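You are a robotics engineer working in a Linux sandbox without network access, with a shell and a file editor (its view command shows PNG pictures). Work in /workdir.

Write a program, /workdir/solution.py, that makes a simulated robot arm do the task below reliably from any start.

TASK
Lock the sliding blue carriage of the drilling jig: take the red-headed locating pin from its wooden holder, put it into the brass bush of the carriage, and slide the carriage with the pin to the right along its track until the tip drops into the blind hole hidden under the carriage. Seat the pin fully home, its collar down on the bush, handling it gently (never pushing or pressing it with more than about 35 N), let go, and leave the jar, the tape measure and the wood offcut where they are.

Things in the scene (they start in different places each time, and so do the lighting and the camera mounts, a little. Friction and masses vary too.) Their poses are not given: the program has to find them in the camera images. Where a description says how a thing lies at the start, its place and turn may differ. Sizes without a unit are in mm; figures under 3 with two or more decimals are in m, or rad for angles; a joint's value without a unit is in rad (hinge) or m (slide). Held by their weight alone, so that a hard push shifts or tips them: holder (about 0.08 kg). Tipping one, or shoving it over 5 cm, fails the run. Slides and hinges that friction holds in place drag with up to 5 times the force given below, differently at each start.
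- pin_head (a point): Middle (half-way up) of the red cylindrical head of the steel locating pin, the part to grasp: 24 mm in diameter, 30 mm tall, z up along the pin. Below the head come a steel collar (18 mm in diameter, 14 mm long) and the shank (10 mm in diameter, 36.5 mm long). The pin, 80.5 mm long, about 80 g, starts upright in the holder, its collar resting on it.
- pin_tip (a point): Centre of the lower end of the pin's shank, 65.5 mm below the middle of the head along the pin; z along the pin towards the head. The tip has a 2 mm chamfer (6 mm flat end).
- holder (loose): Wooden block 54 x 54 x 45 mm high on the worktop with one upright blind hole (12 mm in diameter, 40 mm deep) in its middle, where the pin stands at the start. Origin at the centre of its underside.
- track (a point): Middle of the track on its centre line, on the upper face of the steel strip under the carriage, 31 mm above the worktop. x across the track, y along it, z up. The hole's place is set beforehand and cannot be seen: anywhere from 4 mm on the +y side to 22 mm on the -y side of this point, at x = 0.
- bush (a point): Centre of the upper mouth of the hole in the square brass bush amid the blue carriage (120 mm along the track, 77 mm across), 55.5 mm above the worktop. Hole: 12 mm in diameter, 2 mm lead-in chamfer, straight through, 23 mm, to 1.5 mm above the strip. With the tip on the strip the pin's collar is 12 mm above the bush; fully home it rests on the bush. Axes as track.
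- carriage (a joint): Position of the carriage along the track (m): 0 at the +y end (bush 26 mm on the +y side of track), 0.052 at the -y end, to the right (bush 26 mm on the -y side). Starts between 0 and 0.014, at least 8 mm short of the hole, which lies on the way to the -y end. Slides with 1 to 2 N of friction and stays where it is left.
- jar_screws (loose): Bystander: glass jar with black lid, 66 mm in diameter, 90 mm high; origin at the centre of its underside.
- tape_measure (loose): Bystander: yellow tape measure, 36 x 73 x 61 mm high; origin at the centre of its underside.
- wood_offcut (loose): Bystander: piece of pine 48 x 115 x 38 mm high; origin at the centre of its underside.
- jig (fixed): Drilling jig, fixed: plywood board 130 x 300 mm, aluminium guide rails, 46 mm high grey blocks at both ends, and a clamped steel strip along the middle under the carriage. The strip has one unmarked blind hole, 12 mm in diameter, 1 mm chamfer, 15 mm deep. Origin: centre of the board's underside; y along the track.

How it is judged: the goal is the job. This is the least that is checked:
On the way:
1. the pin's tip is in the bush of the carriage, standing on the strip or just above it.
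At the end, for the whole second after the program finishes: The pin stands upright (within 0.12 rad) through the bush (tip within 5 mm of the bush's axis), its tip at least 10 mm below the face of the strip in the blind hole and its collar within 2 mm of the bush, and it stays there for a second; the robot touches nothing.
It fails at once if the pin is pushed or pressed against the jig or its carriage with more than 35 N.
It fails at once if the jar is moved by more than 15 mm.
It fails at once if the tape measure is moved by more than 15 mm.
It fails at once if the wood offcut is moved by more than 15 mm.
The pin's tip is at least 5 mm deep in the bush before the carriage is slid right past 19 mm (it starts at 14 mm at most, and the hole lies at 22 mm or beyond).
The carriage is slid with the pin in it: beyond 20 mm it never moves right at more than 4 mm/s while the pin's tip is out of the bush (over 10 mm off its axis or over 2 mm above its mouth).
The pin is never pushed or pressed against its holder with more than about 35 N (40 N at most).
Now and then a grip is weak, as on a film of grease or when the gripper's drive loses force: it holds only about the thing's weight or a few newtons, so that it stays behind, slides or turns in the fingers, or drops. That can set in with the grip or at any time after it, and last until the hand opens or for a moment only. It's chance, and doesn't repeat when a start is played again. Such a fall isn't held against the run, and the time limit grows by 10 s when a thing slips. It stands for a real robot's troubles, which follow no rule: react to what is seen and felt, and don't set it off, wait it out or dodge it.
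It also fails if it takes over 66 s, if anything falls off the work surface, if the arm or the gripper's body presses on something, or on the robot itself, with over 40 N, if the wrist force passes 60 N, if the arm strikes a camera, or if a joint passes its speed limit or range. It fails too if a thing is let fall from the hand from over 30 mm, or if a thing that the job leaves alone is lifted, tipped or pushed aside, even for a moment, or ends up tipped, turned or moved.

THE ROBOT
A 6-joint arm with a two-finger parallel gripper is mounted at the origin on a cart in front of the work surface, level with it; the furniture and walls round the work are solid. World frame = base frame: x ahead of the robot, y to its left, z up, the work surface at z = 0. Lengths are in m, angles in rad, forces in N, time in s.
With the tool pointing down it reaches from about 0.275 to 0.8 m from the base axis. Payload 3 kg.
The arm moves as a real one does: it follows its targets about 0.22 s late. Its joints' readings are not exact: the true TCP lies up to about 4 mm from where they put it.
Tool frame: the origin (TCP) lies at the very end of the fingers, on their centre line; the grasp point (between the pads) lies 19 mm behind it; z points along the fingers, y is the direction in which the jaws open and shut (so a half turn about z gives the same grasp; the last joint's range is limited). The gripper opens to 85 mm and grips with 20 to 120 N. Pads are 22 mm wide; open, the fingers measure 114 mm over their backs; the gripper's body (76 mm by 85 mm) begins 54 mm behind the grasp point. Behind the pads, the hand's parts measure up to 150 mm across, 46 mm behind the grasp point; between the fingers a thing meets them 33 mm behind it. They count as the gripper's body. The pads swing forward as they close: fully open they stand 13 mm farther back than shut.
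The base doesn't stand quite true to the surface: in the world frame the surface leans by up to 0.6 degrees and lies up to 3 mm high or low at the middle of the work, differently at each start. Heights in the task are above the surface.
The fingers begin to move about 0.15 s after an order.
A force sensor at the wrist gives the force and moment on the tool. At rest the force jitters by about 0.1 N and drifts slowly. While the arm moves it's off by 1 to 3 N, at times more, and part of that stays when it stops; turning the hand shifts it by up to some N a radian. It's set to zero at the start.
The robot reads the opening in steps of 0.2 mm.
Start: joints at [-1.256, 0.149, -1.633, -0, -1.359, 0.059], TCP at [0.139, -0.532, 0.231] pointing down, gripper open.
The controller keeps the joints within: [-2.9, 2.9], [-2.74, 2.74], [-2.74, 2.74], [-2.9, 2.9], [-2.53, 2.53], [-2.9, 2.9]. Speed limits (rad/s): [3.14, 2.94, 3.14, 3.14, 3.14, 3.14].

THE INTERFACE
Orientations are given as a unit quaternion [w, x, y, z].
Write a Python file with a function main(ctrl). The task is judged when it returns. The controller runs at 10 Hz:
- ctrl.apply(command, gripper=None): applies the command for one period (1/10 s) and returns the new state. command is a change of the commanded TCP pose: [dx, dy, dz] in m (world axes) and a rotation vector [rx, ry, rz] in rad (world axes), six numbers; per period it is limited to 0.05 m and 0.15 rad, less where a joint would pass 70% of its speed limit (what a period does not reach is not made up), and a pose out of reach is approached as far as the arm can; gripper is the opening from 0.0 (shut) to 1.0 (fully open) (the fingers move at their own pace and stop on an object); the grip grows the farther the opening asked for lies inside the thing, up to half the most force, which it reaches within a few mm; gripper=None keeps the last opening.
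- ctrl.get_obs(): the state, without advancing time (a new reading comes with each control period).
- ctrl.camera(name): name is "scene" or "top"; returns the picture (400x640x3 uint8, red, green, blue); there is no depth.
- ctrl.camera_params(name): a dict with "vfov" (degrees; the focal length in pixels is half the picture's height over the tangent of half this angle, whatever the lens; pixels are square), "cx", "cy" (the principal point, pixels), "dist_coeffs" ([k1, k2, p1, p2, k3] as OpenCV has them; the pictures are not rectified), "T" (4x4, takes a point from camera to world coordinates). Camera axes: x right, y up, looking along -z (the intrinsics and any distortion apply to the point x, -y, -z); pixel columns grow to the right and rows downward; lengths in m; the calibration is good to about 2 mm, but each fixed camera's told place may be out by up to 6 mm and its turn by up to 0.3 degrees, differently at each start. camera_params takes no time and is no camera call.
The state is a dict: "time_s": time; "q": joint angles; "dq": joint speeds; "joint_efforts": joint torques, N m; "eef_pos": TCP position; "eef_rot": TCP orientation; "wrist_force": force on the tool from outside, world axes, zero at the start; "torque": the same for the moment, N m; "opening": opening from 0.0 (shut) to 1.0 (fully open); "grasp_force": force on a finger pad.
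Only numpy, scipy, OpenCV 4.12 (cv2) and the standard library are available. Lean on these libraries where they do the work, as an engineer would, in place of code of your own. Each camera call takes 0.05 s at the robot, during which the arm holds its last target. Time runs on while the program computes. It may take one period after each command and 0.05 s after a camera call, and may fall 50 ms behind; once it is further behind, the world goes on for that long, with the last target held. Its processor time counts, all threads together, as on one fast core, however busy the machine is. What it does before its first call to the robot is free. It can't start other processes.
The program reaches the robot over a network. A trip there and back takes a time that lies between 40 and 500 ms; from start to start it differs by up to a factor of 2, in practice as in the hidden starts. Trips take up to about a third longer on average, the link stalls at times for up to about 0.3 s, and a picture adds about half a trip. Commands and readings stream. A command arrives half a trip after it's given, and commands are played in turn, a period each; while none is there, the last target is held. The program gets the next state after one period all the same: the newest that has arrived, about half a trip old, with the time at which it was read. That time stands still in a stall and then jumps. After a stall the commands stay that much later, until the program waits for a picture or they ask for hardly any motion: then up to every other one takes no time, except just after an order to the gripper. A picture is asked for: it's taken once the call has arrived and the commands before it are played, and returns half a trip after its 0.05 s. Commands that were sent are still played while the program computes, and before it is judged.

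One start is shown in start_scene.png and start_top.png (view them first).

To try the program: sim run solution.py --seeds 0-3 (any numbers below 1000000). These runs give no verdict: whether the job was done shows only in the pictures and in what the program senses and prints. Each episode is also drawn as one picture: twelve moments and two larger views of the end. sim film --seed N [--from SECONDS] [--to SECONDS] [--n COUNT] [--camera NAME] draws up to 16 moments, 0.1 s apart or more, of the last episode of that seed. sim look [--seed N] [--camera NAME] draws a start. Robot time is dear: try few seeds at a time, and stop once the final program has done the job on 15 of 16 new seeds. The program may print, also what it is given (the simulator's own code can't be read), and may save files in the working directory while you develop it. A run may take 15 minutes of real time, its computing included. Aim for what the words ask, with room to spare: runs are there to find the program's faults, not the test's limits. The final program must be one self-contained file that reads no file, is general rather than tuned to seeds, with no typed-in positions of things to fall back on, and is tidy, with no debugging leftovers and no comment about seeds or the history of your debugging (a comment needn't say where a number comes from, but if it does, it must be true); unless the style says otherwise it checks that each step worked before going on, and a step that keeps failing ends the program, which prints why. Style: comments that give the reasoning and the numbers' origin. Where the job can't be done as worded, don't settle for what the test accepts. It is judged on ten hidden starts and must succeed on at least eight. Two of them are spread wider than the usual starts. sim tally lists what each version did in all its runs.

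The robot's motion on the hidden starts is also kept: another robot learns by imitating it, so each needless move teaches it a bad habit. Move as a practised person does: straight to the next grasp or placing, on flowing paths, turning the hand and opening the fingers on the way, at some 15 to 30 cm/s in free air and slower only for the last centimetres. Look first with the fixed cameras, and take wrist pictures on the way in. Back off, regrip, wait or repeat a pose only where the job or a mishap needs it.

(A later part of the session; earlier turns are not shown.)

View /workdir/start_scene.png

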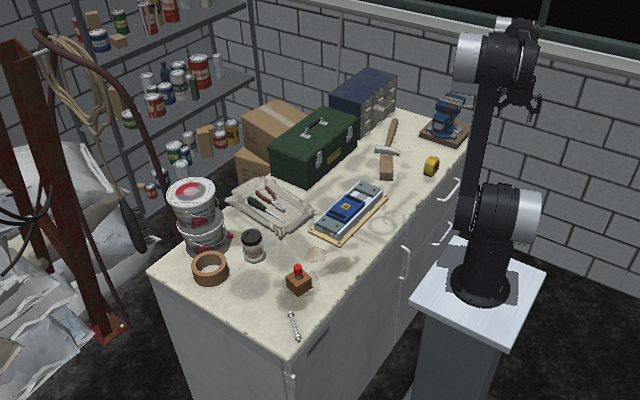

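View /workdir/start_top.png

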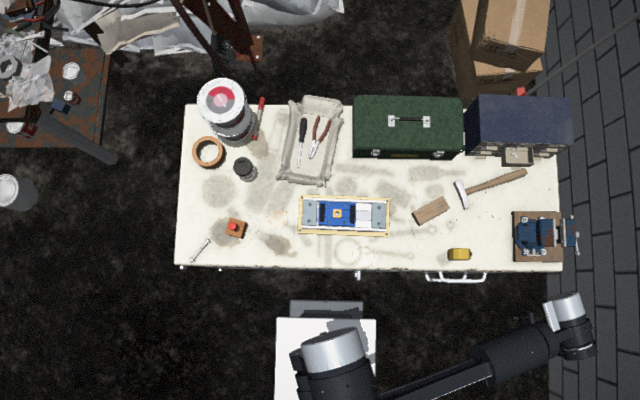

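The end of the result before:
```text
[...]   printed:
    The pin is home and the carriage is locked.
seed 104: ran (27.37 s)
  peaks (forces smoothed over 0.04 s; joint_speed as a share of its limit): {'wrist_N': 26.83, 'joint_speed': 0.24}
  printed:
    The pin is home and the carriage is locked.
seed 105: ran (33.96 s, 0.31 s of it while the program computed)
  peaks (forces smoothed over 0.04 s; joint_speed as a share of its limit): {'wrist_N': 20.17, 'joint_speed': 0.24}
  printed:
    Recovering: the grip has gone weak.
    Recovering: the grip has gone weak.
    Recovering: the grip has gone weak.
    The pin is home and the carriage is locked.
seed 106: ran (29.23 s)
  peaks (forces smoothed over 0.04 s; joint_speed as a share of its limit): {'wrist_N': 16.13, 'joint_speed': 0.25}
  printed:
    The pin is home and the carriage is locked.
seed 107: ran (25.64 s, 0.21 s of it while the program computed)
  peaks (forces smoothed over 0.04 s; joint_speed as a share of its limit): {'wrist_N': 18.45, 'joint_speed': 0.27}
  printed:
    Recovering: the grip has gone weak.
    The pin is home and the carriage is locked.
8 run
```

```bash
cd /workdir && cat solution.py && ls pics | tail -20
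```

```text
"""Lock the jig's carriage: pin out of its holder, into the bush, slide until it drops, seat it.

The fixed cameras may each be a centimetre out, while the bush's and the tip's chamfers catch
only 5 mm. So the hand is held with its jaws across the scene camera's line of sight, and
that camera measures the hand against the pin, then the pin against the bush; the errors that
these have in common cancel. The rest is done by feel.
"""
from collections import deque

import cv2
import numpy as np
from scipy import ndimage
from scipy.spatial.transform import Rotation

MM = 1e-3
DT = 0.1
UP = np.array([0.0, 0.0, 1.0])
FLAT = np.array([1.0, 1.0, 0.0])
DOWN = np.r_[-UP, 0, 0, 0]              # a twist: straight down, without turning

# From the task's description; heights are above the worktop.
HEAD_TO_TIP = 65.5 * MM
HEAD_IN_HOLDER = 74 * MM                # holder 45 + collar 14 + half the head 15
HEAD_AT_HOME = 84.5 * MM                # bush 55.5 + collar 14 + half the head 15
BUSH_Z = 55.5 * MM
STRIP_Z = 31 * MM
BLOCK_Z = 46 * MM
SEAT_DROP = 12 * MM
TRAVEL = 52 * MM
LATEST_START = 14 * MM                  # carriage position that is surely short of the hole
TCP_TO_GRASP = 19 * MM
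STROKE = 85 * MM

# Openings of the fingers.
JAWS_OPEN = 55 * MM                     # 15 mm to spare on either side of the 24 mm head
JAWS_SHUT = 17 * MM                     # far enough inside the head for the full grip
JAWS_EMPTY = 19.5 * MM                  # the gripped head reads about 22.5 mm

# Measured in the pictures: the bush stands nearly 3 mm proud, so its outline is centred this
# far below its mouth.
BUSH_OUTLINE_DROP = 1.4 * MM
# Measured in the pictures: the four screws on the jig's end blocks, from the track's middle.
SCREWS = np.array([(x, y) for x in (-26.5, 26.5) for y in (-111.5, 111.5)]) * MM
# Measured in the pictures: one half of the hand's outline at JAWS_OPEN, seen from obliquely
# above. Each edge is two points (away from the camera, sideways, up) from the TCP.
HAND_EDGES = np.array([
    [(-30, 0, 94), (-30, 18, 94)],      # palm
    [(-13, 20, 80), (-13, 27, 58)],     # inner link
    [(0, 27.5, 40), (0, 27.5, 2)],      # pad
    [(-11, 28, 4.5), (-11, 33, 4.5)],   # fingertip
    [(0, 39, 10), (0, 39, 36)],         # back of the finger
    [(-9, 42, 49.5), (-9, 56, 49.5)],   # heel of the finger
    [(0, 59, 46), (0, 69, 102)],        # outer link
    [(9, 66, 107), (9, 42, 107)],       # knuckle
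    [(0, 38, 125), (0, 38, 170)],       # body
]) * MM

# The arm's geometry and servos, fitted to its own joint, pose and torque readings.
SHOULDER, ELBOW, WRIST = 1, 2, 4
SHOULDER_Z, UPPER_ARM, WRIST_TO_TCP = 0.284, 0.377, 0.319
LIFT_SIGN = {SHOULDER: -1, ELBOW: 1}                 # sign of the torque that raises the hand
FRICTION_BAND = {SHOULDER: 44.0, ELBOW: 23.0}        # N m from sinking to rising
SERVO_STIFFNESS = {SHOULDER: 4400.0, ELBOW: 2350.0}  # N m / rad, while in contact


class Mishap(Exception):
    """A step did not work; taking stock and trying again may help."""


class Hopeless(Exception):
    """The job cannot be carried on."""


def unit(v):
    return v / np.linalg.norm(v)


# ---------------------------------------------------------------- pictures

class Camera:
    def __init__(self, ctrl, name):
        self.ctrl, self.name = ctrl, name
        p = ctrl.camera_params(name)
        f = 200 / np.tan(np.radians(p["vfov"]) / 2)     # the picture is 400 pixels high
        self.K = np.array([[f, 0, p["cx"]], [0, f, p["cy"]], [0, 0, 1.0]])
        self.dist = np.asarray(p["dist_coeffs"], float)
        T = np.asarray(p["T"], float)
        self.R, self.pos = T[:3, :3] * [1, -1, -1], T[:3, 3]    # in OpenCV's camera axes

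    def shoot(self):
        return self.ctrl.camera(self.name).astype(np.float32)

    def project(self, points):
        local = ((points - self.pos) @ self.R).reshape(-1, 3)
        pixels = cv2.projectPoints(local, np.zeros(3), np.zeros(3), self.K, self.dist)[0]
        return pixels.reshape(*np.shape(points)[:-1], 2)

    def on_plane(self, pixel, z):
        xy = cv2.undistortPoints(np.array([[pixel]], float), self.K, self.dist).ravel()
        ray = self.R @ [*xy, 1]
        return self.pos + ray * (z - self.pos[2]) / ray[2]


def sample(image, pixels):
    """A one-channel image's values at an array of pixel positions."""
    rows = pixels.reshape(-1, pixels.shape[-2], 2).astype(np.float32)
    values = cv2.remap(image, rows, None, cv2.INTER_LINEAR, borderMode=cv2.BORDER_REPLICATE)
    return values.reshape(pixels.shape[:-1])


def grid(half_x, half_y, step):
    xs, ys = (np.arange(-round(h / step), round(h / step) + 1) * step for h in (half_x, half_y))
    return np.stack(np.meshgrid(xs, ys, indexing="ij"), -1)


def track_axes(yaw):
    return Rotation.from_euler("z", yaw).as_matrix()[:, :2].T


def redness(image):
    """High on the pin's head. The last term cancels orange things such as the holder."""
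    r, g, b = np.moveaxis(image, -1, 0)
    return r - g - 1.6 * np.abs(g - b)


def blueness(image):
    return image[..., 2] - image[..., 0]


def head_area(cam, pixel):
    """How many pixels the upright head (24 mm across, 30 mm tall) covers at about its height."""
    ray = cam.on_plane(pixel, HEAD_AT_HOME) - cam.pos
    steep = abs(unit(ray)[2])
    outline = np.pi * (12 * MM) ** 2 * steep + 24 * MM * 30 * MM * np.sqrt(1 - steep ** 2)
    return outline * cam.K[0, 0] ** 2 / (ray @ ray)


def blob_centre(patch, blob, top_face):
    """Sub-pixel centre of a red blob, or of its bright face only if it is seen from above."""
    core, outside = ndimage.binary_erosion(blob), ~ndimage.binary_dilation(blob, np.ones((3, 3)))
    if top_face:
        red = redness(patch)
        cover = np.clip(red / np.median(red[core]) - 0.35, 0, 0.4) * ~outside
    else:
        # Unmix each rim pixel between its nearest inside and outside colours, by hue more than
        # by brightness: light and shadow on the head then leave its centre alone.
        inner, outer = (patch[tuple(ndimage.distance_transform_edt(~m, return_indices=True)[1])]
                        for m in (core, outside))
        change = inner - outer
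        hue = change - 0.7 * change.mean(-1, keepdims=True)
        cover = np.clip(((patch - outer) * hue).sum(-1) / np.maximum((change * hue).sum(-1), 1), 0, 1)
    return np.array(ndimage.center_of_mass(cover))[::-1]


def red_blobs(cam, image):
    """Centres of the red things of the head's size and shape.

    Shade and haze leave the head anything from 25 to 200 in redness, so several thresholds
    are tried, and each thing is taken at the one that gives it the size nearest the head's.
    """
    red, candidates = cv2.GaussianBlur(redness(image), (0, 0), 0.5), []
    for threshold in (6, 12, 20, 32, 50):
        _, labels, stats, centres = cv2.connectedComponentsWithStats((red > threshold).astype(np.uint8))
        for i in np.flatnonzero(stats[:, cv2.CC_STAT_AREA] > 25):
            x, y, w, h, area = stats[i]
            if max(w, h) > 18 or min(w, h) < 5 or area < 0.6 * w * h or min(x, y) < 3:
                continue
            misfit = abs(np.log(area / head_area(cam, centres[i])))
            box = np.s_[y - 3:y + h + 3, x - 3:x + w + 3]
            if misfit < 0.55:
                candidates.append((misfit, centres[i], box, labels[box] == i))
    found = []
    for _, centre, box, blob in sorted(candidates, key=lambda c: c[0]):
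        if nearest(found, centre, 6) is None:
            found.append(blob_centre(image[box], blob, cam.name == "top") + [box[1].start, box[0].start])
    return found


def nearest(pixels, expected, within):
    close = [p for p in pixels if np.linalg.norm(p - expected) < within]
    return min(close, key=lambda p: np.linalg.norm(p - expected), default=None)


def bush_blobs(image):
    """Centres of the small yellow patches that have blue all round them."""
    tint = blueness(image)
    blue, brass = (tint > 10).astype(np.uint8), (tint < -15).astype(np.uint8)
    count, _, stats, centres = cv2.connectedComponentsWithStats(brass)
    angles = np.linspace(0, 2 * np.pi, 24, endpoint=False)
    ring = np.c_[9 * np.cos(angles), 7.5 * np.sin(angles)]      # some 25 mm from the centre
    return [centres[i] for i in range(1, count)
            if 15 <= stats[i, cv2.CC_STAT_AREA] <= 200 and sample(blue, centres[i] + ring).mean() > 0.55]


def refine_bush(cam, image, pixel, yaw):
    """Centre of what is not blue in a window a little larger than the 28 mm brass square."""
    offsets = grid(19 * MM, 19 * MM, MM) @ track_axes(yaw)
    centre, blue = cam.on_plane(pixel, BUSH_Z), blueness(image)
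    for _ in range(4):
        patch = sample(blue, cam.project(centre + offsets))
        low, high = np.percentile(patch, [15, 85])
        cover = np.clip((high - patch) / (high - low) - 0.1, 0, 0.4)    # the grey hole counts in full
        centre = centre + np.average(offsets.reshape(-1, 3), axis=0, weights=cover.ravel())
    return cam.project(centre)


def fit_track(cam, image, bush_pixel):
    """The track's turn and the carriage's position, from the dark screws round the bush."""
    grey = np.log(image.mean(-1) + 20)
    dots = cv2.GaussianBlur(grey, (0, 0), 2.0) - cv2.GaussianBlur(grey, (0, 0), 0.8)
    bush = cam.on_plane(bush_pixel, BUSH_Z) + (BLOCK_Z - BUSH_Z) * UP
    yaw, middle = 0.0, np.array([0, (LATEST_START - TRAVEL) / 2])
    for turns, shifts in ((np.arange(-60, 60.1, 0.75), grid(0, 14 * MM, MM)),
                          (np.arange(-1, 1.01, 0.1), grid(2 * MM, 2 * MM, 0.4 * MM))):
        yaws, middles = yaw + np.radians(turns), middle + shifts.reshape(-1, 2)
        screws = np.array([bush + (middles[:, None] + SCREWS) @ track_axes(a) for a in yaws])
        darkness = sample(dots, cam.project(screws))
        score = darkness.mean(-1) + darkness.min(-1)
        i, j = np.unravel_index(score.argmax(), score.shape)
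        yaw, middle = yaws[i], middles[j]
    if darkness[i, j].min() < 0.04:     # a screw scores about 0.2
        raise Mishap("the jig's screws are not seen")
    return yaw, TRAVEL / 2 + middle[1]


def fit_hand(cam, image, tcp):
    """The TCP's pixel, by sliding the dark hand's outline over the picture; None if unsure."""
    away = unit((tcp - cam.pos) * FLAT)
    axes = np.array([away, np.cross(away, UP), UP])
    points, normals = [], []
    for side in (1, -1):
        for a, b in cam.project(tcp + HAND_EDGES * [1, side, 1] @ axes):
            n = max(3, round(np.linalg.norm(b - a)))
            points.append(np.linspace(a, b, n))
            normals.append(np.tile(side * unit(b - a)[::-1] * [-1, 1], (n, 1)))
    points, reach = np.vstack(points), 0.8 * np.vstack(normals)
    grey = cv2.GaussianBlur(np.minimum(image.mean(-1), 150), (0, 0), 0.6)
    shift = np.zeros(2)
    for half, step in ((9, 0.5), (0.6, 0.1)):
        shifts = shift + grid(half, half, step).reshape(-1, 1, 2)
        contrast = sample(grey, shifts + points + reach) - sample(grey, shifts + points - reach)
        best = contrast.mean(-1).argmax()
        shift = shifts[best, 0]
    return cam.project(tcp) + shift if (contrast[best] > 8).mean() > 0.5 else None


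class Survey:
    """Where things are: a Kalman filter that also estimates the cameras' and the arm's errors."""

    CAMS = slice(0, 6), slice(6, 12)    # shift and turn of each camera
    TOP = slice(12, 15)                 # the worktop's height and two slopes
    ARM = slice(15, 24)                 # true TCP less its reading: offset and slopes per axis
    PIN = slice(24, 27)                 # the head where it was last seen out of the hand
    BUSH = slice(27, 29)                # the bush at the start
    SLIP = slice(29, 32)                # how far the head has moved in the fingers

    def __init__(self, ctrl):
        self.cams = self.scene, self.top = Camera(ctrl, "scene"), Camera(ctrl, "top")
        images = [cam.shoot() for cam in self.cams]
        face = 15 * MM * UP             # the face seen from above is half a head higher
        # There is one bush but there are many red things; the bush shows how far the cameras differ.
        self.disparity = np.zeros(3)
        bushes = self.match(*map(bush_blobs, images), BUSH_Z, 45 * MM, "bush")
        self.disparity = self.scene.on_plane(bushes[0], BUSH_Z) - self.top.on_plane(bushes[1], BUSH_Z)
        heads = self.match(*map(red_blobs, self.cams, images), HEAD_IN_HOLDER, 20 * MM, "pin")
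        self.yaw, self.carriage_start = fit_track(self.top, images[1], bushes[1])
        bushes = [refine_bush(*args, self.yaw) for args in zip(self.cams, images, bushes)]
        self.carriage, self.right = self.carriage_start, -track_axes(self.yaw)[1]
        self.first_image, self.first_bush = images[0], self.scene.on_plane(bushes[0], BUSH_Z)
        self.grasp = None

        pin, bush = self.top.on_plane(heads[1], HEAD_IN_HOLDER), self.top.on_plane(bushes[1], BUSH_Z)
        self.middle = (pin + bush)[:2] / 2
        self.x = np.r_[np.zeros(24), pin, bush[:2], np.zeros(3)]
        # Standard deviations: about half the bounds that the task gives for these errors.
        camera = [3 * MM] * 3 + [0.0026] * 3
        self.P = np.diag(np.square(camera * 2 + [2 * MM, 0.005, 0.005] + [1.8 * MM, 0.004, 0.004] * 3
                                   + [30 * MM, 30 * MM, 0.3 * MM] + [30 * MM] * 2 + [0.0] * 3))
        for k in (0, 1):
            self.observe(lambda x: self.pixel(x, self.pin(x) + k * face, k), heads[k], 0.3)
            self.observe(lambda x: self.pixel(x, self.bush(x) - BUSH_OUTLINE_DROP * UP, k), bushes[k], 0.3)
        self.holder = self.x[self.PIN].copy()

    def match(self, in_scene, in_top, z, within, what):
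        """Of all look-alikes in the arm's reach, the pixels whose rays meet best at the known height."""
        seen = [(self.scene.on_plane(a, z) - self.disparity, a) for a in in_scene]
        above = [(self.top.on_plane(b, z), b) for b in in_top]
        pairs = [(np.linalg.norm(p - q), a, b) for p, a in seen for q, b in above if np.hypot(*q[:2]) < 0.8]
        miss, *pixels = min(pairs, key=lambda pair: pair[0], default=(np.inf,))
        if miss > within:
            raise Mishap(f"the two cameras do not agree on any {what}")
        return pixels

    def observe(self, model, value, sigma):
        predicted = np.atleast_1d(model(self.x))
        H = np.array([model(self.x + d) - predicted for d in 1e-5 * np.eye(len(self.x))]).T / 1e-5
        S = H @ self.P @ H.T + np.eye(len(predicted)) * np.square(sigma)
        gain = self.P @ H.T @ np.linalg.inv(S)
        self.x = self.x + gain @ (value - predicted)
        self.P = self.P - gain @ S @ gain.T

    def forget(self, part, value, sigma):
        self.x[part] = value
        self.P[part, :] = self.P[:, part] = 0
        self.P[part, part] = np.diag(np.square(sigma))

    # What a state x predicts.

    def pixel(self, x, point, k=0):
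        cam, error = self.cams[k], x[self.CAMS[k]]
        return cam.project(point + error[:3] + np.cross(error[3:], point - cam.pos))
< truncated lines 312-582 >
...rm = Arm(ctrl)
        self.in_bush = False            # whether the pin's tip has gone into the bush
        self.strip = None               # the TCP's height with the tip on the strip
        self.effort_down = None         # the joint torques while sinking freely
        self.yielder = self.presser = None

    @staticmethod
    def first_look(ctrl):
        for _ in range(3):
            try:
                return Survey(ctrl)
            except Mishap as why:
                print(f"Looking again: {why}.")
        raise Hopeless("the pin and the jig are not found in the pictures")

    def run(self):
        stage, mishaps = self.reach, 0
        while stage:
            try:
                stage = stage()
            except Mishap as why:
                mishaps += 1
                if mishaps > 7:
                    raise Hopeless(f"too many mishaps, the last one: {why}") from why
                print(f"Recovering: {why}.")
                stage = self.take_stock

    def jaws_along(self, side):
        """Pointing down with the jaws closing along this direction, by the least turn."""
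        side = side * np.copysign(1, side @ self.arm.target_rot.apply([0, 1, 0]))
        return Rotation.from_matrix(np.column_stack([np.cross(side, -UP), side, -UP]))

    def facing(self, point):
        """The jaws across the scene camera's line of sight, so that it sees the head between them."""
        return self.jaws_along(unit(np.cross(UP, point - self.survey.scene.pos)))

    def hover_over_pin(self):
        return self.survey.standing_head(self.in_bush) + 36 * MM * UP   # fingertips 21 mm above it

    def reach(self):
        """Swing over to the pin; leading with x keeps the path well away from the base."""
        arm, survey = self.arm, self.survey
        hover = self.hover_over_pin()
        delta = hover - arm.target
        T = stroke_time(delta)
        arm.glide([(delta * [1, 0, 0], 0, 0.8 * T), (delta * [0, 1, 0], 0, T), (delta * UP, 0.3 * T, 0.7 * T)],
                  self.facing(hover), jaws=JAWS_OPEN)
        survey.see_hand(arm.photograph(survey.scene), arm.pos)
        arm.sag = arm.lag() * UP
        return self.grip

    def grip(self):
        """Go down round the head and close on it."""
        arm, survey = self.arm, self.survey
        goal = survey.standing_head(self.in_bush) - TCP_TO_GRASP * UP
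        # A pin let go in the bush leans along the track; pads closing that way set it upright.
        rot = self.jaws_along(survey.right) if self.in_bush else self.facing(goal)
        if np.linalg.norm((goal - arm.target) * FLAT) > 12 * MM:    # coming back after a mishap
            delta = self.hover_over_pin() - arm.target
            rise = max(delta[2], 0) * UP
            start = 0.6 if rise.any() else 0.0
            arm.glide([(rise, 0, 0.9), (delta - rise, start, stroke_time(delta))], rot, start)
        delta = goal - arm.target - arm.sag
        T = stroke_time(delta)
        arm.tare()

        def watch():
            if np.linalg.norm(arm.force) > 15:
                arm.glide([(np.r_[0, 0, arm.lag()[2] + 20 * MM], 0, 0.4)])
                raise Mishap("the fingers have met something on the way down")

        arm.glide([(delta * FLAT, 0, 0.6 * T), (delta * UP, 0, T)], rot, watch=watch)
        arm.settle(8 * MM)              # the rest is done before the fingers meet the head
        if delta[2] < -15 * MM:
            self.effort_down = np.array(arm.obs["joint_efforts"])
        arm.close()
        survey.gripped(arm.pos, arm.rot)
        return self.resume if self.in_bush else self.carry

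    def carry(self):
        """Draw the pin straight out, arc over at more than the jar's height, stop above the bush."""
        arm, survey = self.arm, self.survey
        hover = survey.bush(survey.x) + 50 * MM * UP
        rot = self.facing(hover)
        hover += survey.tip_to_bush(hover, rot) + 28 * MM * UP  # room for a pin that has slid down
        lift, start_z = 100 * MM * UP, arm.target[2]
        delta = hover - arm.target - lift
        T = stroke_time(delta)

        def watch():
            arm.can_let_go &= arm.target[2] < start_z + 20 * MM     # shank still deep in the holder

        arm.reverse(SHOULDER, ELBOW)    # so that both start together and the pin rises straight
        arm.glide([(lift, 0, 1.3), (delta * FLAT, 0.7, T), (delta * UP, T - 0.3, 0.9)], rot, 0.7, watch=watch)
        image = arm.photograph(survey.scene)
        if not survey.see_held_head(image, arm.pos, arm.rot):
            if survey.see_pin_in_holder(image):
                raise Mishap("the pin has stayed behind")
            print("The head is felt but not seen in the hand; going by where it was gripped.")
        arm.tare()
        return self.insert

    def margin(self):
        """How far above a face to slow down; heights are good to about 1.5 mm unless the pin slid."""
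        return 3 * MM if self.survey.slip() < 2 * MM else 6 * MM

    def insert(self):
        """Lower the tip through the bush's mouth; the wrist gives enough for the chamfers to guide it."""
        arm, survey = self.arm, self.survey
        for attempt in range(4):
            delta = survey.tip_to_bush(arm.pos, arm.rot)
            mouth = arm.pos[2] + delta[2]
            arm.hurry_down(mouth + self.margin(), (delta + arm.lag()) * FLAT)
            arm.feel_down(DOWN, 4.5 * MM, mouth + MM, 12)
            if attempt == 0:
                self.effort_down = np.array(arm.obs["joint_efforts"])
            if not arm.feel_down(DOWN, 4.5 * MM, mouth - self.margin() - MM, 12):
                self.in_bush, self.strip = True, mouth - (BUSH_Z - STRIP_Z)
                arm.hurry_down(self.strip + self.margin())
                arm.can_let_go = True
                return self.land
            print("The tip has missed the bush's mouth; aiming again.")
            survey.see_held_head(arm.photograph(survey.scene), arm.pos, arm.rot, tip_on_bush=True)
            arm.reverse(SHOULDER, ELBOW)
            arm.glide([(10 * MM * UP, 0, 0.5)])
            arm.settle(2 * MM)
        raise Hopeless("the tip does not go into the bush")

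    def land(self):
        """Set the tip on the strip with the joints already going the ways the slide needs.

        Along a track that leads outward the elbow rises while the shoulder sinks; inward it is
        the other way round. The sinking joint presses, the rising one yields, and together
        they make a soft spring.
        """
        arm, survey = self.arm, self.survey
        outward = unit((arm.pos + 12 * MM * survey.right) * FLAT) @ survey.right > 0
        self.yielder, self.presser = (ELBOW, SHOULDER) if outward else (SHOULDER, ELBOW)
        if self.friction_left() > 0.5 * FRICTION_BAND[self.yielder]:
            arm.reverse(self.yielder)
        felt = arm.feel_down(arm.lowering(self.presser), 3 * MM, self.strip - 6 * MM, 4)
        if not felt or arm.pos[2] > self.strip + 7 * MM:
            raise Mishap("the strip is not felt where it should be")
        if survey.slip() > 6 * MM:
            raise Mishap("the pin has slid too far in the fingers for dragging")
        # If the pin rubbed in the bush, the servo was a plain spring and the joint has not
        # reversed; its torque tells how much more lead it needs.
        while arm.queued:
            arm.step()
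        left = self.friction_left()
        if left > 0.25 * FRICTION_BAND[self.yielder]:
            arm.step(arm.lifting(self.yielder) * left / SERVO_STIFFNESS[self.yielder])
        return self.slide

    def friction_left(self):
        """The torque that the yielding joint still lacks to begin rising."""
        arm, joint = self.arm, self.yielder
        gained = LIFT_SIGN[joint] * (arm.obs["joint_efforts"][joint] - self.effort_down[joint])
        band = FRICTION_BAND[joint]
        return min(band, band - gained - arm.force[2] * arm.lifting(joint)[2])

    def drag(self):
        """Pull the carriage to the right, pressing with 12 to 17 N, until the tip loses the strip.

        The tip's flat end loses its footing 4 mm before the hole's centre (mouth 7 mm, flat
        3 mm in radius). At 9 mm/s the arm runs on by about that much after the order to stop.
        Returns the pull that the carriage took.
        """
        arm, survey = self.arm, self.survey
        origin, speed, loads = arm.pos @ survey.right - survey.carriage, 0.0, deque(maxlen=7)
        for _ in range(200):
            fz, pull, sunk = arm.force[2], -arm.force @ survey.right, self.strip - arm.pos[2]
            survey.carriage = arm.pos @ survey.right - origin
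            loads.append(min(fz, 14))   # capped, so that the landing's peak dying away is no signal
            share = fz / max(*loads, 1)
            # Friction on the bush's wall may keep up to half the load, and the joints' friction
            # may keep the hand from sinking; so a third of the load gone is signal enough.
            if fz < 2.5 or sunk > 0.8 * MM or (share < 0.68 and survey.carriage > LATEST_START + 2 * MM):
                early = np.clip((share - 0.45) / 0.23, 0, 1)    # the load fades over the last mm
                arm.step(np.r_[early * speed * DT * survey.right, 0, 0, 0])
                return pull
            if survey.carriage > TRAVEL - MM:
                raise Mishap("no hole is felt along the track")
            if pull > 21 or np.linalg.norm(arm.force) > 30:     # it should take up to 10 N, the tip 4 N
                raise Mishap("the carriage resists")
            self.strip -= np.clip(sunk, -0.02 * MM, 0.02 * MM)      # follow the strip's slight lean
            speed = min(speed + 3 * MM, 9 * MM) if fz < 24 else 0.0
            # Where the track runs square to the arm, the little radial motion that would
            # reverse the joints is left to the pin's play in the bush.
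            out = unit(arm.pos * FLAT) * (1 if self.yielder == ELBOW else -1)
            heading = survey.right - np.clip(survey.right @ out, -0.05, 0) * out
            press = arm.lowering(self.presser) * np.clip(0.02 * MM * (12 - fz), 0, 0.08 * MM)
            relief = arm.lifting(self.yielder) * np.clip(5e-5 * (fz - 17), 0, 6e-4)
            arm.step((np.r_[speed * DT * heading, 0, 0, 0] + press + relief) * arm.fresh)
        raise Mishap("the carriage does not move")

    def slide(self):
        """Drag until the tip loses the strip, then feel whether that was the hole."""
        arm, survey = self.arm, self.survey
        self.strip = arm.pos[2]
        origin = arm.pos @ survey.right - survey.carriage
        pull = self.drag()
        for _ in range(6):
            # The two chamfers together are 3 mm deep; below that the shank is in the hole.
            blocked = arm.feel_down(arm.lowering(self.presser), 4.5 * MM, self.strip - 3.5 * MM, 10)
            survey.carriage = arm.pos @ survey.right - origin
            if not blocked:
                return self.seat
            if arm.pos[2] > self.strip - 0.6 * MM:
                pull = self.drag()
            elif -arm.force @ survey.right < pull:      # the near rim helps the pull along
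                arm.glide([(1.5 * MM * survey.right, 0, 0.4)])
                arm.step()
                arm.step()
            else:
                raise Mishap("the tip is caught on the hole's far rim")
        raise Mishap("the tip does not find its way into the hole")

    def seat(self):
        """Lower the pin until its collar is felt on the bush, 12 mm down, and let go."""
        arm, right = self.arm, self.survey.right
        pull = -arm.force @ right
        if pull > 12:
            # The arm has run on and leans on the hole's far side. Easing off takes 4 mm for
            # the base joint's friction, and the arm gives about 1 mm per 5 N.
            arm.queued = [np.r_[-right, 0, 0, 0] * (4 + (pull - 6) / 5) * MM / 4] * 4
        home, twist = self.strip - SEAT_DROP, arm.lowering(self.presser)
        arm.feel_down(twist, 6 * MM, home + 4 * MM, 8)
        felt = arm.feel_down(twist, 2.5 * MM, home - 3 * MM, 4)
        if not felt or arm.pos[2] > home + 1.5 * MM:
            raise Mishap("the collar is not felt on the bush")
        arm.open()
        return self.withdraw

    def withdraw(self):
        """Lift the hand clear and check that the head stands at its home height, not 12 mm higher."""
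        arm, survey = self.arm, self.survey
        arm.glide([(70 * MM * UP, 0, 1.0)], self.facing(arm.pos), 0.3)
        height = survey.see_pin_in_bush(arm.photograph(survey.scene))
        if height is None or height > 7 * MM:
            raise Mishap("the pin is not seen at home")
        print("The pin is home and the carriage is locked.")
        return None

    def take_stock(self):
        """Let go, find the pin, and take it afresh: opening the hand also ends a weak grip.

        A mishap with the pin in hand only arises with the shank in the holder or the bush.
        """
        arm, survey = self.arm, self.survey
        arm.open()
        arm.glide([(np.zeros(3), 0, 0.2)], self.facing(arm.pos))
        image = arm.photograph(survey.scene)
        height = survey.see_pin_in_bush(image)
        self.in_bush = height is not None
        if self.in_bush:
            # The picture gives the height to about 3 mm, and a leaning pin looks up to 4 mm lower.
            at_home = height < 5 * MM and survey.carriage > LATEST_START + 5 * MM
            return self.withdraw if at_home else self.grip
        if survey.see_pin_in_holder(image):
            return self.grip
        raise Hopeless("the pin stands neither in the bush nor in its holder")

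    def resume(self):
        """Go on from a new grip in the bush, first backing up over ground where the hole may lie."""
        arm, survey = self.arm, self.survey
        self.strip = arm.pos[2]
        restart = LATEST_START if survey.carriage > TRAVEL - 3 * MM else survey.carriage - 8 * MM

        def watch():
            if np.linalg.norm(arm.force[:2]) > 15:
                raise Mishap("the carriage does not slide back")

        if survey.carriage > LATEST_START + 3 * MM:
            # 4 mm more than the carriage is to move, for the pin's play and the arm's give.
            back, before = survey.carriage - restart + 4 * MM, arm.pos
            arm.reverse(SHOULDER, ELBOW)
            arm.glide([(6 * MM * UP, 0, 0.5), (-back * survey.right, 0.6, 0.5 + back / 0.025)], watch=watch)
            for _ in range(3):          # the arm follows some 0.3 s late
                arm.step()
                watch()
            survey.carriage += (arm.pos - before) @ survey.right
        return self.land


def main(ctrl):
    try:
        Job(ctrl).run()
    except Hopeless as why:
        print(f"Stopped: {why}.")
look_12.png
look_13.png
look_14.png
look_15.png
look_16.png
look_17.png
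look_18.png
look_19.png
look_2.png
look_20.png
look_21.png
look_22.png
look_23.png
look_3.png
look_4.png
look_5.png
look_6.png
look_7.png
look_8.png
look_9.png
```

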